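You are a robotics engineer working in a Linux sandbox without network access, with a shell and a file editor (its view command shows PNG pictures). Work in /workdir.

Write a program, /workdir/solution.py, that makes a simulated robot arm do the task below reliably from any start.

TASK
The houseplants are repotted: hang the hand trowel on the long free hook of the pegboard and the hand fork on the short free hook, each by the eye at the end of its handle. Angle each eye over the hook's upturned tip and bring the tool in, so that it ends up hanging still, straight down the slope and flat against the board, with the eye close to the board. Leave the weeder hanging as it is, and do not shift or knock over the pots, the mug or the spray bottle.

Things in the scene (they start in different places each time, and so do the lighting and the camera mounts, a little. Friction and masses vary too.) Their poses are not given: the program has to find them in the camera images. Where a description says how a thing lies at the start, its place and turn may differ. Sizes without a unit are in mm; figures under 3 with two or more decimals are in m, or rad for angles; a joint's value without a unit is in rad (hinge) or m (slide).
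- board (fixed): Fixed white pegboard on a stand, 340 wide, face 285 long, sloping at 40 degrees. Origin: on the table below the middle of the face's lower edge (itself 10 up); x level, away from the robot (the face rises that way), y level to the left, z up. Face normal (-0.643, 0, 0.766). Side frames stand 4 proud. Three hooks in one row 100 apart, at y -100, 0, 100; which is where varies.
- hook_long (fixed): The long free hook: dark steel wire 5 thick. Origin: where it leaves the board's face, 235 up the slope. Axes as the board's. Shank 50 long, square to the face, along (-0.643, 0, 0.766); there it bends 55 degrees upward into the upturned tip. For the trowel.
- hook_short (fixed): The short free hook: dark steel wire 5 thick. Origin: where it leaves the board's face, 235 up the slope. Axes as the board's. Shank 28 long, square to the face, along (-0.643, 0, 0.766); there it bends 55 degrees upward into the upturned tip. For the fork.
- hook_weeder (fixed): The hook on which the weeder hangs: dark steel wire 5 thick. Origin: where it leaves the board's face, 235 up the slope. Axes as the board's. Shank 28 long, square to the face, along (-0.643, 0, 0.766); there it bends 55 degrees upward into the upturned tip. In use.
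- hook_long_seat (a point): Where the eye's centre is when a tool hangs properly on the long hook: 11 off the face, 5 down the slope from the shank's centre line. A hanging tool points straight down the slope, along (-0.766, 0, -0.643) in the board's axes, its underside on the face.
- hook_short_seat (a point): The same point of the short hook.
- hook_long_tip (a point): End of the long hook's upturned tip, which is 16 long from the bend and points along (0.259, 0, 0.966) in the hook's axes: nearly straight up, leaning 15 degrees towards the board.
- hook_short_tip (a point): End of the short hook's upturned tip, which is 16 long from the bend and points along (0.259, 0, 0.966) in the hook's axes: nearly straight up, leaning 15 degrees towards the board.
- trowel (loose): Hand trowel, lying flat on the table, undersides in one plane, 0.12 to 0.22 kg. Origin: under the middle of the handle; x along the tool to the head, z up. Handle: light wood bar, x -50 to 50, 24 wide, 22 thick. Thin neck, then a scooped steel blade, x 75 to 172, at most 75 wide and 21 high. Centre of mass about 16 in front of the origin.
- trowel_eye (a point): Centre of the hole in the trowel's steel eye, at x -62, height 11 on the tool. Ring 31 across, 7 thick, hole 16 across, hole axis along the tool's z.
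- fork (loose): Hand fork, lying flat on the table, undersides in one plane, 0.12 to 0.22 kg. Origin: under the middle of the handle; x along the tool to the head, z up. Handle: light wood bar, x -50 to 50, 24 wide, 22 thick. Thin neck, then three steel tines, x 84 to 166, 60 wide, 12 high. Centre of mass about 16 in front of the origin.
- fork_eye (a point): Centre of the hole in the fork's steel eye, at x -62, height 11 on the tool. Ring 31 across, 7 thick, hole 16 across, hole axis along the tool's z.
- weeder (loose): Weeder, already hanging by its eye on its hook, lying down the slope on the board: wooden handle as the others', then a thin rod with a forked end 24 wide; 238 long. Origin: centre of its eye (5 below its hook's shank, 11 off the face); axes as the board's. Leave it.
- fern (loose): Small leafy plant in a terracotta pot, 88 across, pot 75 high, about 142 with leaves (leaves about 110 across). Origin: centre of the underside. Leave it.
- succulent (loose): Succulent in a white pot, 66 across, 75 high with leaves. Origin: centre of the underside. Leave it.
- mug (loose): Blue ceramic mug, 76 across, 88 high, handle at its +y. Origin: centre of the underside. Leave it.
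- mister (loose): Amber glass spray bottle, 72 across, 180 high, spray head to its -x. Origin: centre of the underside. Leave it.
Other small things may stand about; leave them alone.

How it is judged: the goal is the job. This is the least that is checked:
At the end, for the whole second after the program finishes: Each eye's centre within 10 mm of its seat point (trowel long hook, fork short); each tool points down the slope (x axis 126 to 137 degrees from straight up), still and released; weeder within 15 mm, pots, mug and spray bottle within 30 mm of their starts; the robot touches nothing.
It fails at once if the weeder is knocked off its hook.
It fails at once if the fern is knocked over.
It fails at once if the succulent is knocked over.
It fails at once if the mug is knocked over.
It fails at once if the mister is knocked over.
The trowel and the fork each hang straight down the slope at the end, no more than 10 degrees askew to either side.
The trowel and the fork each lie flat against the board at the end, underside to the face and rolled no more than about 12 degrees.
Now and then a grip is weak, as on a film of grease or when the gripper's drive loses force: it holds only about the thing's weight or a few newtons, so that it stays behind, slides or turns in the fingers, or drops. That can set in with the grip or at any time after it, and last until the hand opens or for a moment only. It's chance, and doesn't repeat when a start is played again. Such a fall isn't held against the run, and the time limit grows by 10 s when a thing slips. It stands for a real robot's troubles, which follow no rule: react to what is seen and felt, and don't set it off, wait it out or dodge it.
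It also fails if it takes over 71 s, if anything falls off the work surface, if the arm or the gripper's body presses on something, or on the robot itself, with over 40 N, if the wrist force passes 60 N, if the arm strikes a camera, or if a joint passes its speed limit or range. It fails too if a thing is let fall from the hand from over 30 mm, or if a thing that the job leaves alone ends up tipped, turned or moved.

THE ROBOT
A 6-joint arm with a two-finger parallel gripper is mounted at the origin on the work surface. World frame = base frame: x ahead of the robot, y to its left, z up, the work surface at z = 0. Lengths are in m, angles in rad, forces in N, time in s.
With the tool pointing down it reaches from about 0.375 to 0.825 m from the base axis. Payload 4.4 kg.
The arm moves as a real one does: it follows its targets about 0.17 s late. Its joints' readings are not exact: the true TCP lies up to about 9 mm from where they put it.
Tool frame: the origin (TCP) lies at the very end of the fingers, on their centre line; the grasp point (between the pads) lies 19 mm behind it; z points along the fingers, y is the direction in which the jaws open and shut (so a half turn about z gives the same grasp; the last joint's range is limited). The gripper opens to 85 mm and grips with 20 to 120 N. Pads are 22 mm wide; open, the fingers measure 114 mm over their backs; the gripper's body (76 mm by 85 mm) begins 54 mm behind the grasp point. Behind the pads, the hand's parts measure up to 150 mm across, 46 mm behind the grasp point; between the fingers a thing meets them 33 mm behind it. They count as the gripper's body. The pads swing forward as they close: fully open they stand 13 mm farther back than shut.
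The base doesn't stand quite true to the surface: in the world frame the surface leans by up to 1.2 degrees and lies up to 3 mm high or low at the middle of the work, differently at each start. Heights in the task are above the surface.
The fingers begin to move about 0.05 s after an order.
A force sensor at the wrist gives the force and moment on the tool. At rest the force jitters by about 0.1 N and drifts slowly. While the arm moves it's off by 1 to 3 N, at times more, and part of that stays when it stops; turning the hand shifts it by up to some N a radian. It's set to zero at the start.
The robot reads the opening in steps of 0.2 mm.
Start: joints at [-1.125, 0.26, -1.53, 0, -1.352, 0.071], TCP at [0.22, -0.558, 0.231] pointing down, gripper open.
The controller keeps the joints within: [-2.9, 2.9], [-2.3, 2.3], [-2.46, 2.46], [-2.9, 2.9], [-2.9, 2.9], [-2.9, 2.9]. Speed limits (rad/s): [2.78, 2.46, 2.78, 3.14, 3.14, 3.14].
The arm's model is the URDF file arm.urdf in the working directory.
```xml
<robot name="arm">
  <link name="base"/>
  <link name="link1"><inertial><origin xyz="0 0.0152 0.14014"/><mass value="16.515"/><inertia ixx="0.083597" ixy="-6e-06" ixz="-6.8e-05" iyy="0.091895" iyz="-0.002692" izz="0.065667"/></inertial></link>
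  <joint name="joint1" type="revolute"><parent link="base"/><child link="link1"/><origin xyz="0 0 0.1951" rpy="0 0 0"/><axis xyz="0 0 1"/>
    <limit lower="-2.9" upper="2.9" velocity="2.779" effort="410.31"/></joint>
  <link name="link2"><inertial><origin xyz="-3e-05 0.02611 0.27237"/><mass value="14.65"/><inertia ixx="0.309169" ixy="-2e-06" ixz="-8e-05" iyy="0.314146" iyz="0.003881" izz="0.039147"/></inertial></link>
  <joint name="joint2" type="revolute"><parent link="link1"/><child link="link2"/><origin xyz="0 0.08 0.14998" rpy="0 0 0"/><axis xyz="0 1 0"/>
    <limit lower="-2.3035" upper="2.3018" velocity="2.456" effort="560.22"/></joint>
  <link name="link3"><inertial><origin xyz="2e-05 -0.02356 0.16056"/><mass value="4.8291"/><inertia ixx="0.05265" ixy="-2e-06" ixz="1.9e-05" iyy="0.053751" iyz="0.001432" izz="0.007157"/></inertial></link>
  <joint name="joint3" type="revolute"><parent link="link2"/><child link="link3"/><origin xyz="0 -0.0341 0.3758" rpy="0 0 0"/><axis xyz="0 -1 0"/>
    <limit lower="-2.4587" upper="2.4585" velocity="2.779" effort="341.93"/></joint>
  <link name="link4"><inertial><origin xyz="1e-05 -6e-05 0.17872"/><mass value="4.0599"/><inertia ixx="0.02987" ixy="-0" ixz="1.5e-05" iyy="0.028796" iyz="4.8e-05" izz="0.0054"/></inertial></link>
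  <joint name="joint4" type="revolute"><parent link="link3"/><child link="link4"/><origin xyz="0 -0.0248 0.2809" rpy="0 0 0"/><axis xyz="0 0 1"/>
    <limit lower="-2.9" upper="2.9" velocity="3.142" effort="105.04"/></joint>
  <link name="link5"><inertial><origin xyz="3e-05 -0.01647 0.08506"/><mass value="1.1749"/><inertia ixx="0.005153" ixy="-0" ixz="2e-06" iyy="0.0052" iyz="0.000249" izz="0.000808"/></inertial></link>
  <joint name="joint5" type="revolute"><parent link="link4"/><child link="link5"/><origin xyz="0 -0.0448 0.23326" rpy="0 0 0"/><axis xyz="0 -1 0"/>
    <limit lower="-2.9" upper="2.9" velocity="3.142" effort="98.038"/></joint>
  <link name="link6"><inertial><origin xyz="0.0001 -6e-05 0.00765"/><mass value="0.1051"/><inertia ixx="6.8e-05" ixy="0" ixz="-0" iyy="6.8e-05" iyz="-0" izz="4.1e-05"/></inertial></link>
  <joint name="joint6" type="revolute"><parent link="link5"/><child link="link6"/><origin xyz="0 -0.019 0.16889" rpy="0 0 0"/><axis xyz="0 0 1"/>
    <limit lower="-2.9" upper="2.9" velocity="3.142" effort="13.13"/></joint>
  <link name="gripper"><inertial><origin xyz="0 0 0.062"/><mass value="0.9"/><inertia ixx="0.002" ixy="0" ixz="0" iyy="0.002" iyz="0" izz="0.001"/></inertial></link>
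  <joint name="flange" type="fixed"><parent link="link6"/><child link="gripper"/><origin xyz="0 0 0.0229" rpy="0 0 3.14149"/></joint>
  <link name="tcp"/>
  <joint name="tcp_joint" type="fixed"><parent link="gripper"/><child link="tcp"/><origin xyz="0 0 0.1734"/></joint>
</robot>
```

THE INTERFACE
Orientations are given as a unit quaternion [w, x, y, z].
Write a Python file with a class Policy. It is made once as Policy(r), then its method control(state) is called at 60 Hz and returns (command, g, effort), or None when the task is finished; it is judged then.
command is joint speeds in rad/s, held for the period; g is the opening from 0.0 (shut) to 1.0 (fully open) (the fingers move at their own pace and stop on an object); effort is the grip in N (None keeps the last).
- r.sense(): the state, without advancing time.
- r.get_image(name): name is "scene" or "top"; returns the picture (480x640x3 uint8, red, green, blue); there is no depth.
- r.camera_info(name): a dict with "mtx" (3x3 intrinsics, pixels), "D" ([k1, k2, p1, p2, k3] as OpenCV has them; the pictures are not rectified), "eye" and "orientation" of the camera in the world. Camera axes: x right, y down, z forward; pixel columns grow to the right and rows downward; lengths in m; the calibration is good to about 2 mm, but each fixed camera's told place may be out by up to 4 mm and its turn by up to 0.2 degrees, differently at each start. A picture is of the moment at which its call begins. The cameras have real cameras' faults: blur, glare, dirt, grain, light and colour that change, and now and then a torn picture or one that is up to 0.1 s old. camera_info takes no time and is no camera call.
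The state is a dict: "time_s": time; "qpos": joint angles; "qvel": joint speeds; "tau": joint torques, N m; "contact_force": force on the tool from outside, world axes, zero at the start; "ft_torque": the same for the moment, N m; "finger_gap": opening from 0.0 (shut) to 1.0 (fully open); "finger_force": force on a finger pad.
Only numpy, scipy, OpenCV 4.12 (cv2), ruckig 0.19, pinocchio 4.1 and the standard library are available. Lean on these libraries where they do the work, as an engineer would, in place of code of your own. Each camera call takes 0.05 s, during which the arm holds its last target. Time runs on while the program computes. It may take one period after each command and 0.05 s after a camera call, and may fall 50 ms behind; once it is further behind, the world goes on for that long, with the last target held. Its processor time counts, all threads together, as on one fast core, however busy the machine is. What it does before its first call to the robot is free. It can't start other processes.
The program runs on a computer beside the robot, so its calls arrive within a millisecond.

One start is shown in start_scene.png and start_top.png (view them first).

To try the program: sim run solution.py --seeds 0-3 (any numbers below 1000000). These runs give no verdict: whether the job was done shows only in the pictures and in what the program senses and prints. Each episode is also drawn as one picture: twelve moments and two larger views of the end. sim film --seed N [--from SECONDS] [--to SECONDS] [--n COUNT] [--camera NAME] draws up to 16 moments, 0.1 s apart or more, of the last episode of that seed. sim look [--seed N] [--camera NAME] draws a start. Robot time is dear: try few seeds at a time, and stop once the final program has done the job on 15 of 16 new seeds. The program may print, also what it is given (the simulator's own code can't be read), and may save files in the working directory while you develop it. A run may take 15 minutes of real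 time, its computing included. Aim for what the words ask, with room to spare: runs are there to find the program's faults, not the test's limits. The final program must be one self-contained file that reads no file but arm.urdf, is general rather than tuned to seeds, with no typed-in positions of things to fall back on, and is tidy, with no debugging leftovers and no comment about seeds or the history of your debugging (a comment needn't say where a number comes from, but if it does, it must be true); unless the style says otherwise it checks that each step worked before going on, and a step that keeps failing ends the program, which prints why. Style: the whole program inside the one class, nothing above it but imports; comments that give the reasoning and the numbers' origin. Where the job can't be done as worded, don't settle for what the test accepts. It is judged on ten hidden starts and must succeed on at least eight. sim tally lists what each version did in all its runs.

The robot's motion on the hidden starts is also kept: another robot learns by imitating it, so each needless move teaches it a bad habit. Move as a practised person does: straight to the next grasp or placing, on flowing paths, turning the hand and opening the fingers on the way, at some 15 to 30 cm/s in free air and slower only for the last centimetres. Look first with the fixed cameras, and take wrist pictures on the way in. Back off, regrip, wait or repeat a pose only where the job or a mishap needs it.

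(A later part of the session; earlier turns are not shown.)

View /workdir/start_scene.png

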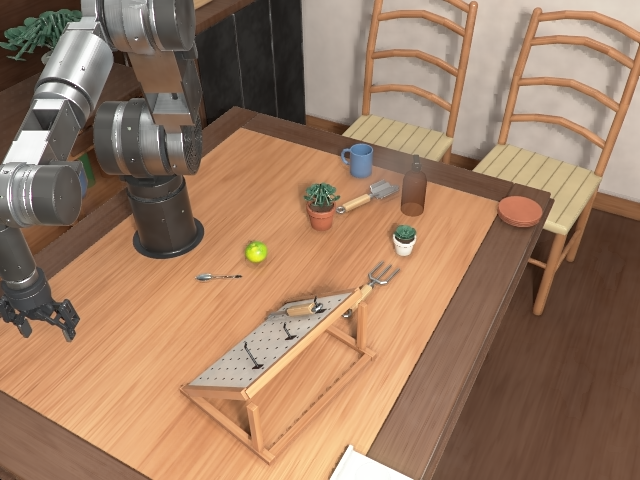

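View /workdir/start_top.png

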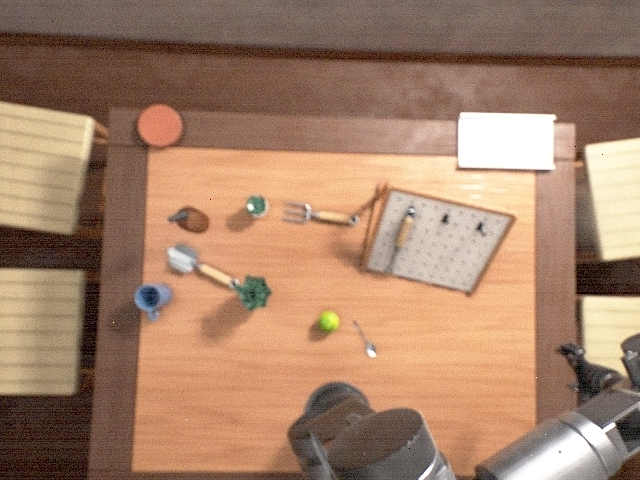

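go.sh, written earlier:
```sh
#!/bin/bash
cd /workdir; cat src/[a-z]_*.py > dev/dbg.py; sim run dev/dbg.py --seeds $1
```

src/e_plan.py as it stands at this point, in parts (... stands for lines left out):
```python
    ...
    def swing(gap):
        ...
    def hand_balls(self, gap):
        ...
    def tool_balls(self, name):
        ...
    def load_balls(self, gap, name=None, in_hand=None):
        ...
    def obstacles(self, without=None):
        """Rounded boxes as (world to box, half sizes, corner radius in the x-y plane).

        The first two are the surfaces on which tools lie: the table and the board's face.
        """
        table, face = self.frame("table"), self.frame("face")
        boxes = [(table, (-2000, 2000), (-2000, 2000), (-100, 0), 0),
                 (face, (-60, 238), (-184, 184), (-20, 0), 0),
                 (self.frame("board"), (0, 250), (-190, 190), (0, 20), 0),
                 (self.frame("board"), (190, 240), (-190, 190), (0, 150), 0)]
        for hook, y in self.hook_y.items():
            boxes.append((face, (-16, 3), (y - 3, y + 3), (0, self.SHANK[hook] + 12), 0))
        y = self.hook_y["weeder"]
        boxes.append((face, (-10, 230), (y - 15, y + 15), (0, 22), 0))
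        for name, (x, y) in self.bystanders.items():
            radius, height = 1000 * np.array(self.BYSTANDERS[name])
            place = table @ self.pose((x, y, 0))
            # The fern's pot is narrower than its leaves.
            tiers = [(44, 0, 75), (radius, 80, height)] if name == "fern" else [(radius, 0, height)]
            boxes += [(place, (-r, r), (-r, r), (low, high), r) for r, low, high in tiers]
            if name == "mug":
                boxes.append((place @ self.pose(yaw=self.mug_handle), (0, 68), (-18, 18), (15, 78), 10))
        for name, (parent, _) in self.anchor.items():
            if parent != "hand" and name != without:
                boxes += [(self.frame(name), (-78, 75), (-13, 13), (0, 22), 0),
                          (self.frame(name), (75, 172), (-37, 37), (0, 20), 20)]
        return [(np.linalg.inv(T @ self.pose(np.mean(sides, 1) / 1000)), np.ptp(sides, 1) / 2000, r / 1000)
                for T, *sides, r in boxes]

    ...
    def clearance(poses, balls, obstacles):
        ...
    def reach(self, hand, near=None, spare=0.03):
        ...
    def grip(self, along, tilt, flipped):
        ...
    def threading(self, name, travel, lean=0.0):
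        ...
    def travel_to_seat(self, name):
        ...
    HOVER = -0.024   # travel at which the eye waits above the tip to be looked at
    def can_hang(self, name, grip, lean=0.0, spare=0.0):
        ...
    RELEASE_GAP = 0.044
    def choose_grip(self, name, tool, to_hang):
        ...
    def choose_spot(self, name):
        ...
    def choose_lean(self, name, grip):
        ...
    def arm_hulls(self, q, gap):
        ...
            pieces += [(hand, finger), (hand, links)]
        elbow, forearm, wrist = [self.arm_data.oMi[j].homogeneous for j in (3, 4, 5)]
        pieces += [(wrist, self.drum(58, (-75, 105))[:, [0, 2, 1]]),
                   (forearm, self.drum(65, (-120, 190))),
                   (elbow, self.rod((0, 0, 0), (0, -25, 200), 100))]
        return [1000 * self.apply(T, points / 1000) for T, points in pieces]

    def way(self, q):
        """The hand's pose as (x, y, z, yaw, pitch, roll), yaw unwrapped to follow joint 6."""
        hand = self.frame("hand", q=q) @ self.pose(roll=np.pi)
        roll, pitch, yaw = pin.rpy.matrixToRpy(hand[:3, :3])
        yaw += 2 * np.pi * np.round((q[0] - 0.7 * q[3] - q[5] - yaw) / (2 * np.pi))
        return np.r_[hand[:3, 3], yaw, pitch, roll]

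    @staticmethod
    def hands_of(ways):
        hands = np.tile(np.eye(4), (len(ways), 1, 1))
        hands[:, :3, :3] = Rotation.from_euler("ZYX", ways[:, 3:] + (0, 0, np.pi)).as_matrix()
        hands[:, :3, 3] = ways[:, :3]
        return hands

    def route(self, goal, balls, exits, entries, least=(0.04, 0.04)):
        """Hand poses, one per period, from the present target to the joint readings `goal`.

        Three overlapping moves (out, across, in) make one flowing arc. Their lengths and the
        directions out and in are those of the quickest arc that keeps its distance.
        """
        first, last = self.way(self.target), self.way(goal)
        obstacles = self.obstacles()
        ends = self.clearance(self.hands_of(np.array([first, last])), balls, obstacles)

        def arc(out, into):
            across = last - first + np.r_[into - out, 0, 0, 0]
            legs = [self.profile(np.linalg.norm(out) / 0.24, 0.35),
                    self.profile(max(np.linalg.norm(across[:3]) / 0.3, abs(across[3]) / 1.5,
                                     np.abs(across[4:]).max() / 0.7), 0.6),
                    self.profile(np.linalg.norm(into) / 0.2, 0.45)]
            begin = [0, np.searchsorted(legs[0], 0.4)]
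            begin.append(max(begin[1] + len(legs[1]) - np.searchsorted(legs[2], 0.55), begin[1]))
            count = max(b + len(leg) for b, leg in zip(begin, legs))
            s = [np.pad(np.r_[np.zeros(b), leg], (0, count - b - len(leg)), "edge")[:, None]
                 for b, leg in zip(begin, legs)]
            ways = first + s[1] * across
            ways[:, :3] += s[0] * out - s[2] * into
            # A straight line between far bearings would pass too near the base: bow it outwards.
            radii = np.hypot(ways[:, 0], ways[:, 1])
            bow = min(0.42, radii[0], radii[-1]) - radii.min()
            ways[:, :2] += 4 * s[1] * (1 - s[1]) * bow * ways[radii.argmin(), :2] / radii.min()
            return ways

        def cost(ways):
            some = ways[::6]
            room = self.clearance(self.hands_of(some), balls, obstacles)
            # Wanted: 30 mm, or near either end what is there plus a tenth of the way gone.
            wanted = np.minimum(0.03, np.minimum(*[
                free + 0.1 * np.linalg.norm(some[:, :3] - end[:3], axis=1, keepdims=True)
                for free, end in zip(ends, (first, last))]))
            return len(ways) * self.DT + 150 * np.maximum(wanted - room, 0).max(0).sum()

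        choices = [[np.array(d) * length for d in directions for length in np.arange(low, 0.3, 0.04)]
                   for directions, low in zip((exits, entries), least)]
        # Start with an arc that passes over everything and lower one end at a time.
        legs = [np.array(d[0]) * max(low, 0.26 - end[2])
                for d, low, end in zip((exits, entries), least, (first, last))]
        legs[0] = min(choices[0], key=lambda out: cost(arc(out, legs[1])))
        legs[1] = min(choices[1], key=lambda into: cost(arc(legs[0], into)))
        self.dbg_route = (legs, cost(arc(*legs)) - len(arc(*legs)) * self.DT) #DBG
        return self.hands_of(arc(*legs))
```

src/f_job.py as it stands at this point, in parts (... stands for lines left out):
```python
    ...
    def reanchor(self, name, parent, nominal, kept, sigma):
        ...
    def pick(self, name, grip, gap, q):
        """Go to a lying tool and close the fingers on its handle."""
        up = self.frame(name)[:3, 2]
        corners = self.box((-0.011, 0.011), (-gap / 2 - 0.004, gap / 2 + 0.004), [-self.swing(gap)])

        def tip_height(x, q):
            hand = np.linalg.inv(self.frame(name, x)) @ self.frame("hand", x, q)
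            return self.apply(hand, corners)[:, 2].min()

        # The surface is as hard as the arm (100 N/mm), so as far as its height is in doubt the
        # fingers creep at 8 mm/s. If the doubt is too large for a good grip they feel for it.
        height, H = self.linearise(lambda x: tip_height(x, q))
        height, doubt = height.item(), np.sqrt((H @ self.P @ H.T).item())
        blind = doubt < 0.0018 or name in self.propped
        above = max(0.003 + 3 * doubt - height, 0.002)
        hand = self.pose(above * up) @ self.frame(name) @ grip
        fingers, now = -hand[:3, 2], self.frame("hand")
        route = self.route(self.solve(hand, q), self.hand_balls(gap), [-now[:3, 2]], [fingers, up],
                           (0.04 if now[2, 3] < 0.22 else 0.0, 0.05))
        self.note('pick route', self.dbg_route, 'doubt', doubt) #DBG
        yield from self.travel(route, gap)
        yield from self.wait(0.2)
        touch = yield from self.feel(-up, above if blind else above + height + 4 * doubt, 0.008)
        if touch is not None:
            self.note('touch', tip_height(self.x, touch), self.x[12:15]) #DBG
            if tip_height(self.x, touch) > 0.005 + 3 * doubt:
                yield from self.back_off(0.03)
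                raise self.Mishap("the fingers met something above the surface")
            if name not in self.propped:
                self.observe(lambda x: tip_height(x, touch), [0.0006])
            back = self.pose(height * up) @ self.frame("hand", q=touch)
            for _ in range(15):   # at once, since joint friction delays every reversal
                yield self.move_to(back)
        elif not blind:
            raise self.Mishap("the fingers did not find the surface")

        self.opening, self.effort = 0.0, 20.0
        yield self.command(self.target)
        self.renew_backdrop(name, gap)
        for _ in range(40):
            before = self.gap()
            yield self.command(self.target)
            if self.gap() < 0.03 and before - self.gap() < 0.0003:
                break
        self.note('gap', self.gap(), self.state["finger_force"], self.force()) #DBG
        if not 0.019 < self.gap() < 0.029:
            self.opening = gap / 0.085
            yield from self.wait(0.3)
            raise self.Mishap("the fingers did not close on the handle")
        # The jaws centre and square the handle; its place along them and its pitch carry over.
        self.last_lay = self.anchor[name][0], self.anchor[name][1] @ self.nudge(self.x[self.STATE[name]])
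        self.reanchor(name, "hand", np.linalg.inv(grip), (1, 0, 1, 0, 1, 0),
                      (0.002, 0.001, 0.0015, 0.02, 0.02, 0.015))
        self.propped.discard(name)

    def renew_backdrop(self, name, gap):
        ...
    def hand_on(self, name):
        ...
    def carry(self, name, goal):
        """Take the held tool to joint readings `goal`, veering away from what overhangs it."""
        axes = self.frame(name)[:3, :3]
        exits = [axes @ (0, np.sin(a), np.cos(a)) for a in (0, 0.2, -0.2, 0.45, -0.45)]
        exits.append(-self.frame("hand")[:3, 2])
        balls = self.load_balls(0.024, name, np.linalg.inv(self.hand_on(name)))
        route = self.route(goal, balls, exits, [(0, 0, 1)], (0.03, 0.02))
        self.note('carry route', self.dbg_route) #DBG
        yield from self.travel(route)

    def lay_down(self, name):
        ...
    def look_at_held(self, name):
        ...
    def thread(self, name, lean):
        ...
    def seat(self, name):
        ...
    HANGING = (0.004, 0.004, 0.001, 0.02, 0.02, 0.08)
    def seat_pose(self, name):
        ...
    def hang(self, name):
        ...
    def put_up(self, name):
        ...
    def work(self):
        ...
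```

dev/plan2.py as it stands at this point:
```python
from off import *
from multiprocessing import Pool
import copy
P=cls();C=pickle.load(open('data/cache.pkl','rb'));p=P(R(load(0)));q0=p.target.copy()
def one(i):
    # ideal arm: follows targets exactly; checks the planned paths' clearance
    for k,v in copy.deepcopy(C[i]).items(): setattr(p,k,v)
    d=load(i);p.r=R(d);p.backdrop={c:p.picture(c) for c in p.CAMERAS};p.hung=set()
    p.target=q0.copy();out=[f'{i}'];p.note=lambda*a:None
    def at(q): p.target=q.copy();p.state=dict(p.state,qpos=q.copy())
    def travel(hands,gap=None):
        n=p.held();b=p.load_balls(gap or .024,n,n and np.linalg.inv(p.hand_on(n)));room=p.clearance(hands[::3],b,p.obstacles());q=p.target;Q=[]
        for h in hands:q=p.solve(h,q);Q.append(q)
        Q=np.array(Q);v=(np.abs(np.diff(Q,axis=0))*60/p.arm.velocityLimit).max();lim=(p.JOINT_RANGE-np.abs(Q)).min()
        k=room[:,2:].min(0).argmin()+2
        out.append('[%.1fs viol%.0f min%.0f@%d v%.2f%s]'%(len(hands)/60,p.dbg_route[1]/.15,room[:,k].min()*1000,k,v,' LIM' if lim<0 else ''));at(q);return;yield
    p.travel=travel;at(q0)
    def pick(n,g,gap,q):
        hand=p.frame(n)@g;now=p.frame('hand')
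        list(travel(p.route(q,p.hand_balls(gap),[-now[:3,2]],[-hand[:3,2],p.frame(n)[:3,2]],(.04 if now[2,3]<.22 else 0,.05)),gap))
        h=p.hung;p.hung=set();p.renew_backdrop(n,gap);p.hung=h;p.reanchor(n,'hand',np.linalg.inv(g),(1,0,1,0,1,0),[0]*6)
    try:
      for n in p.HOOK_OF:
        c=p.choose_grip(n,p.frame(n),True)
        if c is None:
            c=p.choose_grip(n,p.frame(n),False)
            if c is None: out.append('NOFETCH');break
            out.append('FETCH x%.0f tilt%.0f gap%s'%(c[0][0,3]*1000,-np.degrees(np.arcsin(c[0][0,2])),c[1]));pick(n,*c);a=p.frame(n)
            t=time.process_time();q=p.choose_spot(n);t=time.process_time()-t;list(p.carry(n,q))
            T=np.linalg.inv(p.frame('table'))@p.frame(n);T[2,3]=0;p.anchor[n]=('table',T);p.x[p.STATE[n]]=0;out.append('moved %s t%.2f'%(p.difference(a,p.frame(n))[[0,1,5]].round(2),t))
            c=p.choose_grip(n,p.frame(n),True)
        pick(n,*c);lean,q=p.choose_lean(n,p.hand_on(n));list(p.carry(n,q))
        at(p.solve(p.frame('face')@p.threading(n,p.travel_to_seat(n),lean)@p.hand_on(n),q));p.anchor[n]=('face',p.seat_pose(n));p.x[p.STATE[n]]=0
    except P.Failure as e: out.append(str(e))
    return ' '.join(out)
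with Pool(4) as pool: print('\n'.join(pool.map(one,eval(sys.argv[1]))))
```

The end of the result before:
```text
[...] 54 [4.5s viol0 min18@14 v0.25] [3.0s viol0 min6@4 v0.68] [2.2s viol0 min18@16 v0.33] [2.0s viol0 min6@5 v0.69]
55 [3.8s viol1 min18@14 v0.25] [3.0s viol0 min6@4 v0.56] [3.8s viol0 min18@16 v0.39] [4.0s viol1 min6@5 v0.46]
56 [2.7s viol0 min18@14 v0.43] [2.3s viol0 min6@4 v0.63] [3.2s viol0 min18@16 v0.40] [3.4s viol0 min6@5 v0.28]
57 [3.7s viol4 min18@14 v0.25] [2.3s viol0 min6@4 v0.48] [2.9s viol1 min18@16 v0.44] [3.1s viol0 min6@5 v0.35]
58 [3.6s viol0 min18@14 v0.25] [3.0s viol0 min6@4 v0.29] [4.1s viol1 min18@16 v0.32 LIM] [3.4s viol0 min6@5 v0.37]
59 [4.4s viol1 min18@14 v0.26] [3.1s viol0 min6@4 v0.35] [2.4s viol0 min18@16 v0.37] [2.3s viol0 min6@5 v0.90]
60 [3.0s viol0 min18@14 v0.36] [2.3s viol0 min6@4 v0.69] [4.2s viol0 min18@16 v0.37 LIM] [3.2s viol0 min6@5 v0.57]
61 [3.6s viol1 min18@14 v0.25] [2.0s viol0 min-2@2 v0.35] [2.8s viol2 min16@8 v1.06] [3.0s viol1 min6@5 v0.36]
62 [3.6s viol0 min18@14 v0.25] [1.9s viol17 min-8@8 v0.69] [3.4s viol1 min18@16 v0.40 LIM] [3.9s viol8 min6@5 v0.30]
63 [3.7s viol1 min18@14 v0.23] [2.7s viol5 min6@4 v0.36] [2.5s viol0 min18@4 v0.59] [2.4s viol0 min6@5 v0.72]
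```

```bash
cd /workdir; python3 - <<'E'
s=open('src/e_plan.py').read()
a=s.index("    def way(");b=s.index("    def route(")
s=s[:a]+'''    def way(self, q):
        """The hand's pose as (x, y, z, bearing, lean aside, lean outwards, spin).

        Leans count from the arm's plane and the spin is unwrapped to follow joint 6, so blending
        two such rows keeps the wrist within its range.
        """
        hand = self.pose(yaw=-q[0]) @ self.frame("hand", q=q) @ self.pose(roll=np.pi)
        aside, outwards, spin = Rotation.from_matrix(hand[:3, :3]).as_euler("XYZ")
        spin += 2 * np.pi * np.round((-0.7 * q[3] - q[5] - spin) / (2 * np.pi))
        return np.r_[self.frame("hand", q=q)[:3, 3], q[0], aside, outwards, spin]

    def hands_of(self, ways):
        hands = np.tile(np.eye(4), (len(ways), 1, 1))
        hands[:, :3, :3] = (Rotation.from_euler("z", ways[:, 3:4])
                            * Rotation.from_euler("XYZ", ways[:, 4:])).as_matrix()
        hands[:, :3, 3] = ways[:, :3]
        return hands @ self.pose(roll=np.pi)

'''+s[b:]
s=s.replace('''        ends = self.clearance(self.hands_of(np.array([first, last])), balls, obstacles)
''','''
        def room_at(ways):
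            hands = self.hands_of(ways)
            # With joint 3 at its limit the wrist is 0.333 m from the shoulder (arm.urdf).
            wrists = hands[:, :3, 3] - 0.365 * hands[:, :3, 2]
            folded = np.linalg.norm(wrists - (0, 0, 0.345), axis=1) - 0.333
            return np.c_[self.clearance(hands, balls, obstacles), folded]

        ends = room_at(np.array([first, last]))
''').replace("np.r_[into - out, 0, 0, 0]","np.r_[into - out, 0, 0, 0, 0]").replace('''abs(across[3]) / 1.5,
                                     np.abs(across[4:]).max() / 0.7), 0.6)''','''abs(across[6]) / 1.5,
                                     np.abs(across[3:6]).max() / 0.7), 0.6)''').replace("room = self.clearance(self.hands_of(some), balls, obstacles)","room = room_at(some)")
open('src/e_plan.py','w').write(s)
s=open('src/f_job.py').read()
s=s.replace("self.hand_balls(gap), [-now[:3, 2]], [fingers, up],","self.hand_balls(gap), [-now[:3, 2], (0, 0, 1)], [fingers, up],")
open('src/f_job.py','w').write(s)
s=open('dev/plan2.py').read()
s=s.replace("[-now[:3,2]],","[-now[:3,2],(0,0,1)],").replace("        k=room[:,2:]","        if len(sys.argv)>2: print(p.dbg_route,p.bystanders,p.frame('trowel')[:3,3],np.c_[hands[::9,:3,3]*1000,room[::3,[0,1,8,9]]*1000])\n        k=room[:,2:]")
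open('dev/plan2.py','w').write(s)
E
export OMP_NUM_THREADS=1 OPENBLAS_NUM_THREADS=1; python3 dev/plan2.py "range(64)" | grep -E "LIM|viol[1-9][0-9]|min-|v0.[89]|v1|NO|no"; python3 dev/plan2.py "[35]" v | sed -n 28,50p
```

```text
3 [4.2s viol0 min18@14 v0.28] [3.2s viol10 min1@8 v0.31] [2.5s viol2 min9@14 v0.62] [2.5s viol0 min6@5 v0.34]
7 FETCH x35 tilt8 gap0.064 [4.7s viol0 min18@14 v0.27] [1.8s viol0 min27@13 v1.14] moved [0.02 0.03 0.  ] t0.04 [1.8s viol2 min18@14 v0.87] [3.4s viol0 min6@4 v0.34] [2.8s viol0 min18@16 v0.70] [2.4s viol0 min6@5 v0.58]
13 [4.0s viol0 min18@14 v0.24] [2.9s viol16 min-7@8 v0.53] [2.6s viol0 min18@16 v0.73] [2.5s viol0 min6@5 v0.47]
14 FETCH x16 tilt-0 gap0.064 [4.7s viol0 min18@14 v0.26] [1.9s viol1 min29@13 v0.87] moved [ 0.    0.01 -0.4 ] t0.12 [3.3s viol0 min18@14 v0.49] [3.5s viol0 min6@4 v0.44] [2.5s viol1 min18@16 v0.73] [3.0s viol44 min-12@9 v0.42]
23 FETCH x37 tilt48 gap0.064 [4.0s viol3 min13@15 v0.27] [2.2s viol24 min1@9 v0.75] moved [-0.02  0.07 -0.  ] t0.03 [2.9s viol5 min18@15 v0.64] [3.8s viol9 min6@4 v0.34] [2.8s viol0 min18@16 v0.35] [2.1s viol0 min6@5 v0.49]
27 [4.3s viol0 min18@14 v0.25] [3.3s viol0 min6@4 v0.36] [3.2s viol0 min18@16 v0.32] [3.5s viol17 min-3@8 v0.31]
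28 FETCH x16 tilt-0 gap0.064 [3.7s viol1 min18@14 v0.25] [1.9s viol0 min23@10 v0.84] moved [ 0.    0.01 -0.4 ] t0.17 [3.3s viol0 min18@14 v0.49] [2.9s viol2 min6@4 v0.51] [3.7s viol1 min18@16 v0.48] [3.0s viol0 min6@5 v0.43]
32 [4.2s viol0 min18@14 v0.24] [3.5s viol17 min-5@8 v0.34] [2.7s viol0 min18@16 v0.46] [2.8s viol0 min6@5 v0.30]
34 [3.2s viol1 min18@14 v0.25] [2.4s viol3 min-8@8 v0.52] [3.8s viol1 min18@16 v0.36] [3.5s viol0 min6@5 v0.35]
35 [4.4s viol0 min18@14 v0.26] [2.6s viol47 min-18@9 v0.59] [3.0s viol0 min18@16 v0.50] [3.3s viol0 min6@5 v0.31]
38 [3.9s viol1 min18@14 v0.26] [2.4s viol43 min-16@8 v0.51] [4.0s viol0 min18@16 v0.57] [3.6s viol0 min6@5 v0.34]
40 [4.3s viol0 min18@14 v0.25] [3.0s viol0 min6@4 v0.39] [3.9s viol2 min18@16 v0.54] [3.3s viol0 min6@5 v0.54 LIM]
42 [4.3s viol0 min18@14 v0.26] [3.6s viol0 min6@4 v0.31] [3.0s viol1 min18@16 v0.45] [2.5s viol37 min-8@8 v0.37]
45 [3.7s viol2 min14@9 v0.27] [2.6s viol5 min-5@8 v0.48] FETCH x16 tilt-0 gap0.064 [3.5s viol1 min18@16 v0.31] [1.9s viol0 min2@11 v0.53] moved [-0.01  0.01  0.4 ] t0.12 [3.7s viol0 min18@16 v0.48] [3.8s viol0 min6@5 v0.40]
46 [3.7s viol1 min18@14 v0.25] [2.1s viol0 min6@4 v0.63] [3.5s viol2 min18@16 v0.50] [3.9s viol18 min6@5 v0.52]
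49 [4.5s viol1 min18@14 v0.25] [3.6s viol0 min6@4 v0.30] [3.1s viol1 min18@16 v0.61] [2.7s viol20 min6@5 v0.53]
50 [4.3s viol0 min18@14 v0.32] [3.4s viol0 min6@4 v0.51] [2.8s viol0 min18@16 v0.46] [2.8s viol27 min-2@8 v0.46]
51 [4.2s viol0 min18@14 v0.26] [3.3s viol0 min6@4 v0.36] [2.5s viol2 min13@14 v0.50] [2.1s viol12 min4@8 v0.47]
61 [3.6s viol1 min18@14 v0.25] [2.0s viol0 min-2@2 v0.36] [2.5s viol1 min16@8 v0.48] [2.9s viol1 min6@5 v0.35]
62 [3.6s viol0 min18@14 v0.25] [2.1s viol17 min-8@8 v0.49] [3.5s viol1 min18@16 v0.44] [3.9s viol8 min6@5 v0.32]
 [ 541.016  315.525   22.424   26.775  230.806  100.504   81.48 ]
 [ 541.043  315.68     7.928   12.278  225.135   96.885   81.411]
 [ 541.047  315.703    5.789   10.139  224.361   96.498   81.41 ]]
([array([0.035, 0.011, 0.186]), array([0.  , 0.  , 0.02])], np.float64(7.017438956730576)) {'fern': array([0.556, 0.135]), 'succulent': array([0.672, 0.279]), 'mug': array([0.39 , 0.514]), 'mister': array([0.593, 0.471])} [0.536 0.331 0.001] [[541.048 315.704   5.795  -1.034  96.935 -12.974  59.996]
 [542.143 316.036  11.594   4.758  97.461 -12.457  54.203]
 [547.257 317.587  38.663  31.801 104.089  -9.698  27.16 ]
 [553.87  319.593  73.668  66.771 120.42   -2.537  -7.81 ]
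 [558.097 320.037 108.879 101.883 138.164  32.39  -14.562]
 [544.837 308.684 145.216 137.644 153.424  64.945  -2.055]
 [504.571 275.921 181.528 172.603 183.226 104.865  37.865]
 [456.686 229.383 201.053 190.719 229.456 136.409  69.498]
 [422.688 181.436 206.86  195.966 263.097 153.519  92.449]
 [408.776 135.811 211.942 201.701 260.93  143.061  80.428]
 [415.088  92.551 217.025 208.807 231.144 136.482  68.632]
 [441.626  51.656 222.107 217.304 198.671 143.891  76.018]
 [488.36   13.146 227.187 215.184 159.585 165.614 101.886]
 [549.505 -20.338 231.881 211.028 117.722 164.742 103.169]
 [600.093 -41.632 235.021 207.845  86.656 151.418  89.281]
 [619.391 -48.786 233.175 203.782  73.085 142.313  78.626]
 [621.201 -49.435 223.226 193.631  64.316 132.772  70.136]
 [621.201 -49.435 216.581 186.987  59.21  126.858  65.24 ]]
([array([-0.137,  0.07 ,  0.184]), array([-0.   , -0.001,  0.09 ])], np.float64(0.044109293988007)) {'fern': array([0.556, 0.135]), 'succulent': array([0.672, 0.279]), 'mug': array([0.39 , 0.514]), 'mister': array([0.593, 0.471])} [ 0.665 -0.065  0.115] [[651.705 -58.598 115.625 117.896  15.176 122.062  75.592]
 [648.392 -56.892 120.099 122.357  20.999 123.458  74.782]
```

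```bash
cd /workdir; python3 - <<'E'
s=open('src/e_plan.py').read()
s=s.replace('''            # The fern's pot is narrower than its leaves.
            tiers = [(44, 0, 75), (radius, 80, height)] if''','''            # The fern's pot tapers and is narrower than its leaves.
            tiers = [(37, 0, 35), (44, 35, 75), (radius, 80, height)] if''')
s=s.replace("        self.dbg_route =","        self.dbg_ways = arc(*legs) #DBG\n        self.dbg_route =")
open('src/e_plan.py','w').write(s)
s=open('src/f_job.py').read()
a=s.index("        axes = self.frame(name)[:3, :3]");b=s.index("        route = self.route(goal, balls, exits")
s=s[:a]+'''        hand, balls = self.frame("hand"), self.load_balls(0.024, name, np.linalg.inv(self.hand_on(name)))
        exits, obstacles = [np.array((0, 0, 1.0))], self.obstacles()[1:]
        for slant in (0.2, 0.45, 0.8):
            ways_out = [self.pose(yaw=a, pitch=slant)[:3, 2] for a in np.arange(0, 6.2, np.pi / 6)]
            poses = [self.pose(d * length) @ hand for d in ways_out for length in np.arange(0.02, 0.15, 0.02)]
            room = self.clearance(poses, balls, obstacles).reshape(len(ways_out), -1).min(1)
            exits.append(ways_out[room.argmax()])
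'''+s[b:]
open('src/f_job.py','w').write(s)
s=open('dev/plan2.py').read()
s=s.replace("print(p.dbg_route,p.bystanders,p.frame('trowel')[:3,3],np.c_[hands[::9,:3,3]*1000,room[::3,[0,1,8,9]]*1000])","print(p.dbg_route,'\\n',np.c_[p.dbg_ways[::9],Q[::9]])")
open('dev/plan2.py','w').write(s)
E
export OMP_NUM_THREADS=1 OPENBLAS_NUM_THREADS=1; python3 dev/plan2.py "range(64)" | grep -E "LIM|viol[1-9][0-9]|min-|v0.[89]|v1|NO|no"; python3 dev/plan2.py "[7]" v | sed -n 34,62p;  python3 dev/plan2.py "[40]" v | tail -26
```

```text
7 FETCH x35 tilt8 gap0.064 [4.7s viol0 min18@15 v0.27] [1.8s viol0 min27@14 v1.15] moved [0.02 0.03 0.  ] t0.04 [1.8s viol2 min18@15 v0.87] [3.6s viol0 min6@4 v0.29] [2.8s viol0 min18@17 v0.70] [2.5s viol0 min6@5 v0.58]
13 [4.0s viol0 min18@15 v0.24] [2.9s viol7 min-0@8 v0.50] [2.6s viol0 min18@17 v0.73] [2.5s viol0 min6@5 v0.46]
14 FETCH x16 tilt-0 gap0.064 [4.7s viol0 min18@15 v0.26] [1.9s viol1 min29@14 v0.87] moved [ 0.    0.01 -0.4 ] t0.13 [3.3s viol0 min18@15 v0.49] [3.5s viol1 min6@4 v0.43] [2.5s viol1 min18@17 v0.73] [3.5s viol59 min-2@8 v0.45]
23 FETCH x37 tilt48 gap0.064 [4.0s viol3 min13@16 v0.27] [2.6s viol24 min9@10 v0.68] moved [-0.02  0.07 -0.  ] t0.04 [2.9s viol5 min18@16 v0.64] [3.8s viol9 min6@4 v0.34] [2.8s viol0 min18@17 v0.35] [2.1s viol0 min6@5 v0.49]
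28 FETCH x16 tilt-0 gap0.064 [3.7s viol1 min18@15 v0.25] [1.9s viol0 min23@11 v0.82] moved [ 0.    0.01 -0.4 ] t0.18 [3.3s viol0 min18@15 v0.49] [3.0s viol0 min6@4 v0.45] [3.7s viol1 min18@17 v0.48] [2.9s viol0 min6@5 v0.46]
32 [4.2s viol0 min18@15 v0.24] [3.0s viol14 min2@8 v0.35] [2.7s viol0 min18@17 v0.46] [2.8s viol0 min6@5 v0.30]
34 [3.2s viol1 min18@15 v0.25] [2.4s viol7 min-1@8 v0.51] [3.8s viol1 min18@17 v0.36] [3.5s viol2 min6@5 v0.34]
35 [4.4s viol0 min18@15 v0.26] [2.9s viol23 min-6@8 v0.44] [3.0s viol0 min18@17 v0.50] [3.3s viol0 min6@5 v0.31]
38 [3.9s viol1 min18@15 v0.26] [2.7s viol19 min-9@8 v0.39] [4.0s viol0 min18@17 v0.57] [3.6s viol0 min6@5 v0.35]
40 [4.3s viol0 min18@15 v0.25] [3.0s viol1 min6@4 v0.39] [3.9s viol2 min18@17 v0.54] [3.3s viol0 min6@5 v0.54 LIM]
42 [4.3s viol0 min18@15 v0.26] [3.7s viol0 min6@4 v0.31] [3.0s viol1 min18@17 v0.45] [2.7s viol10 min-1@8 v0.34]
46 [3.7s viol1 min18@15 v0.25] [2.2s viol0 min6@4 v0.65] [3.5s viol2 min18@17 v0.50] [3.7s viol19 min6@5 v0.52]
50 [4.3s viol0 min18@15 v0.32] [3.4s viol0 min6@4 v0.50] [2.8s viol0 min18@17 v0.46] [2.8s viol15 min5@8 v0.41]
51 [4.2s viol0 min18@15 v0.26] [3.3s viol0 min6@4 v0.36] [2.5s viol2 min13@15 v0.50] [2.1s viol29 min6@5 v0.46]
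61 [3.6s viol1 min18@15 v0.25] [2.0s viol0 min-2@2 v0.37] [2.5s viol2 min16@10 v0.48] [2.9s viol0 min6@5 v0.36]
62 [3.6s viol0 min18@15 v0.25] [2.1s viol7 min-1@8 v0.51] [3.5s viol1 min18@17 v0.44] [4.2s viol0 min6@5 v0.36]
([array([-0.033, -0.019,  0.186]), array([0.  , 0.  , 0.14])], np.float64(0.0)) 
 [[ 0.465  0.445  0.015  0.894 -0.116 -0.076 -1.173  0.894  0.525 -1.672 -0.151 -0.874  1.261]
 [ 0.464  0.444  0.021  0.894 -0.116 -0.076 -1.173  0.895  0.514 -1.674 -0.15  -0.883  1.26 ]
 [ 0.46   0.442  0.048  0.894 -0.116 -0.076 -1.173  0.898  0.462 -1.683 -0.145 -0.925  1.256]
 [ 0.453  0.438  0.083  0.894 -0.116 -0.076 -1.173  0.902  0.4   -1.689 -0.14  -0.982  1.25 ]
 [ 0.432  0.419  0.117  0.894 -0.116 -0.076 -1.173  0.912  0.289 -1.755 -0.137 -1.027  1.253]
 [ 0.337  0.328  0.14   0.896 -0.116 -0.076 -1.174  0.955 -0.076 -2.101 -0.138 -1.051  1.295]
 [ 0.317  0.306  0.143  0.898 -0.116 -0.075 -1.177  0.964 -0.165 -2.176 -0.138 -1.067  1.302]
 [ 0.41   0.391  0.119  0.9   -0.117 -0.075 -1.179  0.913  0.201 -1.856 -0.138 -1.015  1.256]
 [ 0.44   0.42   0.088  0.901 -0.117 -0.075 -1.179  0.901  0.34  -1.755 -0.141 -0.976  1.25 ]
 [ 0.44   0.42   0.059  0.901 -0.117 -0.075 -1.179  0.901  0.381 -1.77  -0.146 -0.921  1.26 ]
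 [ 0.44   0.42   0.033  0.901 -0.117 -0.075 -1.179  0.901  0.419 -1.779 -0.152 -0.875  1.269]
 [ 0.44   0.42   0.022  0.901 -0.117 -0.075 -1.179  0.901  0.436 -1.781 -0.155 -0.855  1.273]]
([array([0.  , 0.  , 0.12]), array([-0.   , -0.001,  0.05 ])], np.float64(0.2555495717669385)) 
 [[ 0.44   0.42   0.021  0.901 -0.117 -0.075 -1.179  0.901  0.437 -1.782 -0.155 -0.853  1.273]
 [ 0.44   0.42   0.027  0.901 -0.117 -0.075 -1.179  0.901  0.428 -1.78  -0.153 -0.863  1.271]
 [ 0.44   0.42   0.054  0.901 -0.117 -0.075 -1.179  0.901  0.387 -1.771 -0.147 -0.912  1.261]
 [ 0.438  0.417  0.089  0.9   -0.116 -0.074 -1.178  0.901  0.331 -1.765 -0.139 -0.976  1.25 ]
 [ 0.401  0.381  0.117  0.887 -0.097 -0.065 -1.166  0.901  0.181 -1.879 -0.115 -1.021  1.233]
 [ 0.331  0.311  0.117  0.852 -0.043 -0.037 -1.129  0.885 -0.05  -2.109 -0.051 -1.048  1.186]
 [ 0.314  0.291  0.097  0.804  0.029  0.001 -1.08   0.822 -0.046 -2.14   0.033 -1.048  1.082]
 [ 0.377  0.347  0.076  0.761  0.094  0.035 -1.036  0.76   0.235 -1.877  0.107 -1.067  0.98 ]
 [ 0.439  0.404  0.06   0.738  0.128  0.052 -1.013  0.737  0.472 -1.608  0.142 -1.119  0.943]
 [ 0.451  0.416  0.04   0.735  0.134  0.056 -1.009  0.734  0.541 -1.553  0.149 -1.108  0.934]
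 [ 0.451  0.417  0.022  0.735  0.134  0.056 -1.009  0.734  0.568 -1.556  0.152 -1.078  0.93 ]
 [ 0.451  0.417  0.015  0.735  0.134  0.056 -1.009  0.735  0.579 -1.557  0.153 -1.067  0.928]]
([array([-0.026, -0.015,  0.147]), array([0.  , 0.  , 0.06])], np.float64(0.0)) 
 [[ 0.451  0.417  0.014  0.735  0.134  0.056 -1.009  0.735  0.58  -1.557  0.153 -1.066  0.928]
 [ 0.45   0.416  0.02   0.735  0.134  0.056 -1.009  0.735  0.569 -1.56   0.152 -1.074  0.929]
 [ 0.609  0.181  0.01   0.396 -0.078 -0.398  2.932  0.396  0.323 -2.036 -0.191 -0.391 -2.786]]
([array([ 0.072, -0.041,  0.171]), array([0.  , 0.  , 0.02])], np.float64(4.440892098500626e-16)) 
 [[ 0.609  0.181  0.01   0.396 -0.078 -0.398  2.932  0.396  0.323 -2.036 -0.191 -0.391 -2.786]
 [ 0.611  0.18   0.015  0.396 -0.078 -0.398  2.932  0.392  0.316 -2.03  -0.181 -0.403 -2.799]
 [ 0.622  0.174  0.04   0.396 -0.078 -0.398  2.932  0.374  0.285 -1.999 -0.144 -0.461 -2.854]
 [ 0.635  0.166  0.072  0.396 -0.078 -0.398  2.932  0.351  0.253 -1.956 -0.108 -0.533 -2.912]
 [ 0.647  0.158  0.105  0.395 -0.078 -0.396  2.926  0.329  0.225 -1.91  -0.08  -0.607 -2.95 ]
 [ 0.645  0.148  0.138  0.383 -0.069 -0.384  2.87   0.31   0.178 -1.884 -0.058 -0.692 -2.919]
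 [ 0.621  0.134  0.17   0.352 -0.048 -0.35   2.721  0.293  0.096 -1.892 -0.034 -0.801 -2.769]
 [ 0.58   0.12   0.187  0.308 -0.017 -0.303  2.51   0.281  0.006 -1.936 -0.011 -0.896 -2.534]
 [ 0.539  0.108  0.191  0.262  0.015 -0.253  2.286  0.267 -0.068 -1.986  0.016 -0.97  -2.286]
 [ 0.507  0.096  0.194  0.215  0.048 -0.203  2.061  0.241 -0.121 -2.017  0.048 -1.042 -2.051]
 [ 0.482  0.083  0.197  0.169  0.08  -0.153  1.837  0.203 -0.15  -2.027  0.083 -1.11  -1.828]
 [ 0.466  0.07   0.2    0.122  0.113 -0.103  1.613  0.154 -0.154 -2.017  0.118 -1.175 -1.615]
 [ 0.458  0.056  0.204  0.075  0.145 -0.053  1.389  0.098 -0.133 -1.987  0.152 -1.235 -1.408]
 [ 0.459  0.041  0.207  0.029  0.178 -0.003  1.164  0.039 -0.086 -1.936  0.185 -1.292 -1.205]
 [ 0.468  0.025  0.21  -0.018  0.21   0.047  0.94  -0.02  -0.016 -1.863  0.215 -1.348 -1.001]
 [ 0.485  0.009  0.214 -0.065  0.243  0.098  0.716 -0.076  0.077 -1.767  0.244 -1.406 -0.793]
 [ 0.511 -0.008  0.217 -0.111  0.275  0.148  0.492 -0.127  0.19  -1.642  0.271 -1.47  -0.577]
 [ 0.544 -0.025  0.22  -0.157  0.307  0.197  0.272 -0.17   0.321 -1.489  0.298 -1.543 -0.356]
 [ 0.577 -0.039  0.223 -0.193  0.332  0.236  0.097 -0.199  0.441 -1.339  0.322 -1.61  -0.17 ]
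 [ 0.594 -0.046  0.223 -0.211  0.345  0.255  0.012 -0.212  0.505 -1.256  0.334 -1.646 -0.077]
 [ 0.598 -0.047  0.216 -0.215  0.347  0.259 -0.005 -0.215  0.523 -1.247  0.336 -1.641 -0.063]
 [ 0.598 -0.047  0.206 -0.215  0.347  0.259 -0.005 -0.215  0.53  -1.257  0.336 -1.625 -0.068]
 [ 0.598 -0.047  0.204 -0.215  0.347  0.259 -0.005 -0.215  0.532 -1.259  0.336 -1.622 -0.069]]
40 [4.3s viol0 min18@15 v0.25] [3.0s viol1 min6@4 v0.39] [3.9s viol2 min18@17 v0.54] [3.3s viol0 min6@5 v0.54 LIM]
```

```bash
cd /workdir; python3 - <<'E'
s=open('src/e_plan.py').read()
s=s.replace("bow = min(0.42, radii[0], radii[-1]) - radii.min()","bow = max(min(0.42, radii[0], radii[-1]) - radii.min(), 0)")
a=s.index("        # Start with an arc");b=s.index("        legs[0] = min(")
s=s[:a]+'''        # First the best height for both ends together, then each end for itself.
        legs = min(([np.array(d[0]) * max(low, top - end[2])
                     for d, low, end in zip((exits, entries), least, (first, last))]
                    for top in np.arange(0.04, 0.3, 0.04)), key=lambda pair: cost(arc(*pair)))
'''+s[b:]
s=s.replace("min(choices[0], key","min(choices[0] + legs[:1], key").replace("min(choices[1], key","min(choices[1] + legs[1:], key")
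open('src/e_plan.py','w').write(s)
E
export OMP_NUM_THREADS=1 OPENBLAS_NUM_THREADS=1; python3 dev/plan2.py "range(64)" | grep -E "FETCH|LIM|viol[1-9][0-9]|min-|v0.[6-9]|v1|NO|no"; dev/go.sh 2,3,6,7
```

```text
6 [3.7s viol0 min18@15 v0.25] [2.5s viol0 min6@4 v0.49] FETCH x22 tilt-0 gap0.064 [3.4s viol5 min18@17 v0.28] [1.1s viol3 min25@13 v0.08] moved [ 0.02 -0.01 -0.  ] t0.04 [1.4s viol0 min18@17 v0.14] [3.5s viol3 min6@5 v0.28]
7 FETCH x35 tilt8 gap0.064 [4.7s viol0 min18@15 v0.27] [1.0s viol0 min27@14 v0.13] moved [0.02 0.03 0.  ] t0.04 [1.6s viol2 min18@15 v0.21] [3.5s viol0 min6@4 v0.30] [2.4s viol0 min18@17 v0.39] [2.3s viol0 min6@5 v0.49]
13 [4.0s viol0 min18@15 v0.24] [2.8s viol7 min-0@8 v0.43] [2.2s viol0 min18@17 v0.34] [2.7s viol0 min6@5 v0.23]
14 FETCH x16 tilt-0 gap0.064 [4.7s viol0 min18@15 v0.26] [1.4s viol1 min29@14 v0.28] moved [ 0.    0.01 -0.4 ] t0.13 [3.3s viol0 min18@15 v0.47] [3.5s viol1 min6@4 v0.43] [2.4s viol1 min18@17 v0.35] [3.7s viol25 min-2@8 v0.26]
18 FETCH x-29 tilt-32 gap0.064 [4.2s viol4 min8@9 v0.35] [2.9s viol4 min11@11 v0.19] moved [ 0.17 -0.25 -0.  ] t0.12 [1.9s viol0 min18@15 v0.33] [3.2s viol0 min6@4 v0.26] [3.2s viol5 min18@17 v0.27] [3.8s viol0 min6@5 v0.23]
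20 FETCH x37 tilt48 gap0.064 [4.8s viol2 min13@16 v0.30] [1.2s viol0 min37@10 v0.10] moved [ 0.02 -0.05 -0.  ] t0.05 [3.0s viol4 min18@16 v0.35] [3.1s viol0 min6@4 v0.27] [2.4s viol3 min18@17 v0.42] [3.0s viol0 min6@5 v0.27]
23 FETCH x37 tilt48 gap0.064 [4.0s viol2 min13@16 v0.27] [1.2s viol0 min20@11 v0.13] moved [-0.02  0.07 -0.  ] t0.03 [2.4s viol4 min18@16 v0.23] [3.7s viol10 min6@4 v0.22] [2.9s viol0 min18@17 v0.30] [2.1s viol0 min6@5 v0.46]
28 FETCH x16 tilt-0 gap0.064 [3.7s viol1 min18@15 v0.24] [1.4s viol0 min23@11 v0.28] moved [ 0.    0.01 -0.4 ] t0.17 [3.3s viol0 min18@15 v0.48] [3.3s viol0 min6@4 v0.44] [3.5s viol1 min18@17 v0.46] [3.0s viol0 min6@5 v0.42]
30 FETCH x15 tilt16 gap0.064 [4.4s viol0 min18@15 v0.26] [1.4s viol0 min24@10 v0.23] moved [ 0.04  0.03 -0.4 ] t0.04 [1.8s viol0 min18@15 v0.29] [3.3s viol0 min6@4 v0.48] [2.8s viol0 min18@17 v0.42] [2.5s viol0 min6@5 v0.28]
32 [4.2s viol0 min18@15 v0.24] [3.0s viol14 min2@8 v0.24] [2.6s viol0 min18@17 v0.31] [3.1s viol0 min6@5 v0.28]
34 [3.2s viol1 min18@15 v0.25] [2.4s viol7 min-1@8 v0.50] [3.7s viol0 min18@17 v0.32] [3.5s viol2 min6@5 v0.31]
35 [4.3s viol1 min18@15 v0.26] [3.1s viol26 min-6@8 v0.38] [3.0s viol0 min18@17 v0.46] [3.2s viol0 min6@5 v0.27]
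38 [3.8s viol1 min18@15 v0.26] [2.7s viol19 min-9@8 v0.38] [3.3s viol0 min18@17 v0.57] [3.6s viol0 min6@5 v0.33]
40 [4.3s viol0 min18@15 v0.25] [3.0s viol1 min6@4 v0.22] [3.3s viol1 min18@17 v0.48] [3.5s viol0 min6@5 v0.48 LIM]
42 [4.3s viol0 min18@15 v0.26] [3.6s viol0 min6@4 v0.23] [3.0s viol0 min18@17 v0.28] [2.4s viol10 min-1@8 v0.25]
45 [3.7s viol2 min14@10 v0.27] [2.4s viol4 min2@8 v0.46] FETCH x16 tilt-0 gap0.064 [3.4s viol1 min18@17 v0.28] [1.4s viol0 min2@12 v0.27] moved [-0.01  0.01  0.4 ] t0.12 [3.3s viol0 min18@17 v0.47] [3.8s viol0 min6@5 v0.40]
46 [3.8s viol0 min18@15 v0.22] [2.1s viol0 min6@4 v0.32] [3.3s viol2 min18@17 v0.31] [3.8s viol19 min6@5 v0.49]
49 [4.4s viol0 min18@15 v0.25] [3.5s viol0 min6@4 v0.29] [2.9s viol1 min18@17 v0.32] [2.6s viol11 min6@5 v0.22]
50 [4.3s viol0 min18@15 v0.32] [3.5s viol0 min6@4 v0.46] [3.0s viol0 min18@17 v0.27] [3.3s viol15 min5@8 v0.25]
51 [4.2s viol0 min18@15 v0.26] [3.4s viol0 min6@4 v0.22] [2.8s viol1 min13@15 v0.41] [2.3s viol39 min6@5 v0.27]
61 [3.6s viol0 min18@15 v0.25] [2.0s viol0 min-2@2 v0.17] [2.6s viol1 min16@10 v0.48] [2.8s viol0 min6@5 v0.35]
62 [3.7s viol0 min18@15 v0.23] [2.2s viol27 min-1@8 v0.21] [3.1s viol1 min18@17 v0.26] [4.1s viol0 min6@5 v0.35]
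seed 2: ran (33.15 s, 2.15 s of it while the program computed)
  peaks (forces smoothed over 0.04 s; joint_speed as a share of its limit): {'wrist_N': 10.45, 'joint_speed': 0.27}
  printed:
    data/run_42204.pkl
    0.0 surveyed {'long': 0, 'short': 100, 'weeder': -100}
    0.0 trowel grip [-0.035  0.     0.008] 0.2756 (0.064, array([ 0.144,  0.841, -1.171,  0.258, -1.287,  0.89 ]))
    0.0 pick route ([array([ 0., -0.,  0.]), array([ 0.009, -0.011,  0.048])], np.float64(0.00811071706190214)) doubt 0.0037
    9.2 touch -0.0103 [ 0.    -0.006  0.016]
    9.8 gap 0.0236 19.6911 [1.686 0.14  6.297]
    9.8 lean 0.0 [-0.555  0.499 -1.259  0.001 -1.494 -0.146]
    9.8 carry route ([array([-0.097, -0.168,  0.188]), array([0.  , 0.  , 0.02])], np.float64(0.0))
    12.9 look [0.869 2.691 0.    0.   ] [-0.362 -0.954  0.315] inhand [  3.373  -0.305   0.034   0.041  -3.276 -12.698] arm [ 0.338 -7.895  4.151  1.619 -0.976  0.913]
    17.0 tug [ 4.017  0.228 15.429]
    17.3 fork grip [-0.036  0.     0.004] 0.0 (0.064, array([ 0.621,  0.714, -1.393,  0.009, -1.032,  1.194]))
    17.3 pick route ([array([-0.03 ,  0.012,  0.073]), array([-0.   , -0.001,  0.05 ])], np.float64(0.5020485565646524)) doubt 0.0011
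    22.2 gap 0.0235 20.2196 [0.881 0.942 5.588]
    22.2 lean -0.3491 [-0.91   0.529 -1.263  0.408 -1.393 -0.548]
    22.2 carry route ([array([-0.   , -0.083,  0.171]), array([0.  , 0.  , 0.06])], np.float64(0.0))
    26.5 look [0.564 0.408 0.762 2.237] [-0.226 -0.329 -1.437] inhand [ -0.032   0.077  -1.541  -2.695 -23.732   1.56 ] arm [ 0.983 -7.764  4.397  0.899 -0.999  0.82 ]
    30.6 tug [ 1.853 -0.418 15.274]
seed 3: ran (31.33 s, 2.15 s of it while the program computed)
  peaks (forces smoothed over 0.04 s; joint_speed as a share of its limit): {'wrist_N': 13.4, 'joint_speed': 0.34}
  printed:
    data/run_41504.pkl
    0.0 surveyed {'long': -100, 'short': 100, 'weeder': 0}
    0.0 trowel grip [0.017 0.    0.006] 0.1392 (0.064, array([ 0.929,  0.244, -2.077, -0.177, -0.871, -1.028]))
    0.0 pick route ([array([ 0., -0.,  0.]), array([-0.014,  0.019,  0.168])], np.float64(0.022537713968506345)) doubt 0.0032
    9.4 touch -0.0098 [ 0.001 -0.016  0.008]
    10.0 gap 0.0235 21.1569 [ 1.037  0.499 11.37 ]
    10.0 lean -0.3491 [-0.419  0.135 -1.717  0.38  -1.278 -0.137]
    10.0 carry route ([array([-0.118, -0.068,  0.132]), array([0.  , 0.  , 0.02])], np.float64(0.9508861336936674))
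    13.6 look [0.847 1.665 0.903 1.6  ] [-2.08   3.817 -2.186] inhand [ -2.064   0.255  -0.346  -9.098 -11.222  -7.085] arm [-2.932 -6.914  5.127 -1.985 -0.774  0.424]
    17.9 tug [ 6.703  0.591 14.904]
    18.2 fork grip [0.035 0.    0.004] 0.0 (0.046, array([ 0.116,  0.347, -1.939,  0.008, -0.849,  0.672]))
    18.2 pick route ([array([0.  , 0.  , 0.08]), array([-0.001, -0.   ,  0.076])], np.float64(0.2027958380791004)) doubt 0.001
    21.4 gap 0.0235 22.2345 [ 1.309 -0.013 11.892]
    21.4 lean -0.0873 [-0.632  0.069 -1.83   0.162 -1.096 -0.306]
    21.4 carry route ([array([0.023, 0.04 , 0.225]), array([0.   , 0.   , 0.086])], np.float64(1.7763568394002505e-15))
    24.6 look [0.769 4.109 0.615 3.874] [-1.88   0.327 -0.781] inhand [-0.101  0.183 -2.412 -1.031  8.14  -1.648] arm [-2.099 -6.642  5.151 -1.199 -0.166  0.728]
    28.8 tug [ 3.268  0.337 16.362]
seed 6: ran (37.14 s, 2.36 s of it while the program computed)
  peaks (forces smoothed over 0.04 s; joint_speed as a share of its limit): {'wrist_N': 37.98, 'joint_speed': 0.48}
  printed:
    data/run_47409.pkl
    0.0 surveyed {'long': 0, 'short': 100, 'weeder': -100}
    0.0 trowel grip [0.01  0.    0.006] 0.1392 (0.064, array([ 0.243,  0.433, -1.779,  0.178, -0.897,  1.854]))
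    0.0 pick route ([array([ 0., -0.,  0.]), array([-0.   , -0.007,  0.049])], np.float64(0.02151182149328168)) doubt 0.0034
    8.4 touch -0.007 [0.001 0.015 0.005]
    9.0 gap 0.0235 20.5043 [ 1.817 -0.572  5.732]
    9.0 lean -0.2618 [-0.484  0.042 -1.796  0.267 -1.29   0.005]
    9.0 carry route ([array([0.  , 0.  , 0.15]), array([0.  , 0.  , 0.02])], np.float64(0.0))
    11.8 look [0.83  2.319 0.329 1.168] [-1.293 -0.075 -1.125] inhand [ -3.646  -0.071   0.094 -16.275   3.855 -12.911] arm [ 0.197 -5.603  4.493  1.372  0.013  0.855]
    16.1 tug [ 4.75   0.655 14.83 ]
    16.3 fork fetch grip [0.022 0.    0.004] 0.0 (0.064, array([ 0.756,  0.393, -1.858,  0.016, -0.908,  1.793]))
    16.3 pick route ([array([0.  , 0.  , 0.04]), array([ 0.003, -0.001,  0.191])], np.float64(0.6421523125644479)) doubt 0.001
    20.9 gap 0.0235 20.5417 [ 0.78  -0.273 19.649]
    20.9 carry route ([array([0.022, 0.   , 0.021]), array([0.  , 0.  , 0.02])], np.float64(0.10427175636291497))
    23.9 fork grip [0.01  0.    0.006] 0.1392 (0.064, array([ 0.677,  0.464, -1.748,  0.176, -0.99 ,  1.224]))
    23.9 pick route ([array([ 0.001, -0.   ,  0.04 ]), array([ 0.001, -0.   ,  0.05 ])], np.float64(0.5670703265335331)) doubt 0.001
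    26.4 gap 0.0235 20.6607 [1.148 0.756 5.489]
    26.4 lean -0.1745 [-0.62   0.098 -1.765  0.177 -1.283 -0.112]
    26.4 carry route ([array([0.   , 0.038, 0.186]), array([0.   , 0.   , 0.035])], np.float64(0.0))
    30.4 look [0.768 0.343 0.509 0.865] [ 0.615  0.506 -0.026] inhand [ 0.846  0.099 -1.386 -6.033 -4.352 -4.731] arm [-0.175 -5.609  4.49   1.475 -0.1    1.102]
    34.6 tug [ 3.295  0.375 16.039]
seed 7: ran (31.02 s, 1.89 s of it while the program computed)
  peaks (forces smoothed over 0.04 s; joint_speed as a share of its limit): {'wrist_N': 19.24, 'joint_speed': 0.46}
  printed:
    data/run_40467.pkl
    0.0 surveyed {'long': 100, 'short': 0, 'weeder': -100}
    0.0 trowel grip [0.03  0.    0.008] 0.2756 (0.064, array([-0.039,  0.169, -2.121,  0.371, -0.72 , -1.206]))
    0.0 pick route ([array([ 0., -0.,  0.]), array([-0.015, -0.021,  0.086])], np.float64(0.037472718224699)) doubt 0.0031
    8.0 touch -0.0084 [ 0.002 -0.001  0.017]
    8.6 gap 0.0236 19.2937 [0.46  0.202 8.581]
    8.6 lean 0.0 [-0.493  0.069 -1.791  0.053 -1.409 -2.817]
    8.6 carry route ([array([0.  , 0.  , 0.03]), array([0.  , 0.  , 0.02])], np.float64(4.440892098500626e-16))
    11.2 look [0.754 2.774 0.833 5.476] [ 4.643  4.292 -0.734] inhand [-1.48   0.299 -2.796 -8.481  7.611 -9.954] arm [-3.696 -6.171  3.99  -0.135  0.337  0.946]
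    15.9 tug [ 8.834 -0.288 16.461]
    16.2 fork grip [0.017 0.    0.006] 0.1392 (0.064, array([ 0.706,  0.499, -1.715,  0.007, -0.787,  0.031]))
    16.2 pick route ([array([-0.011,  0.012,  0.037]), array([-0.021, -0.019,  0.185])], np.float64(0.04324287220286527)) doubt 0.0013
    20.9 gap 0.0235 19.6791 [-1.835 -0.762 15.84 ]
    20.9 lean 0.0 [-0.295  0.112 -1.773 -0.001 -1.242 -2.611]
    20.9 carry route ([array([ 0.024, -0.041,  0.099]), array([0.  , 0.  , 0.02])], np.float64(0.0))
    24.3 look [0.828 1.343 0.    0.   ] [-1.489 -1.186 -1.166] inhand [-2.689 -0.519 -2.389  0.1    6.851  1.331] arm [-3.431 -6.305  4.305 -0.516  1.375  0.847]
    28.5 tug [ 4.623 -0.146 16.303]
seed 2 drawn, picture: /workdir/pics/film_88_2.png
seed 3 drawn, picture: /workdir/pics/film_88_3.png
seed 6 drawn, picture: /workdir/pics/film_88_6.png
seed 7 drawn, picture: /workdir/pics/film_88_7.png
4 run
```

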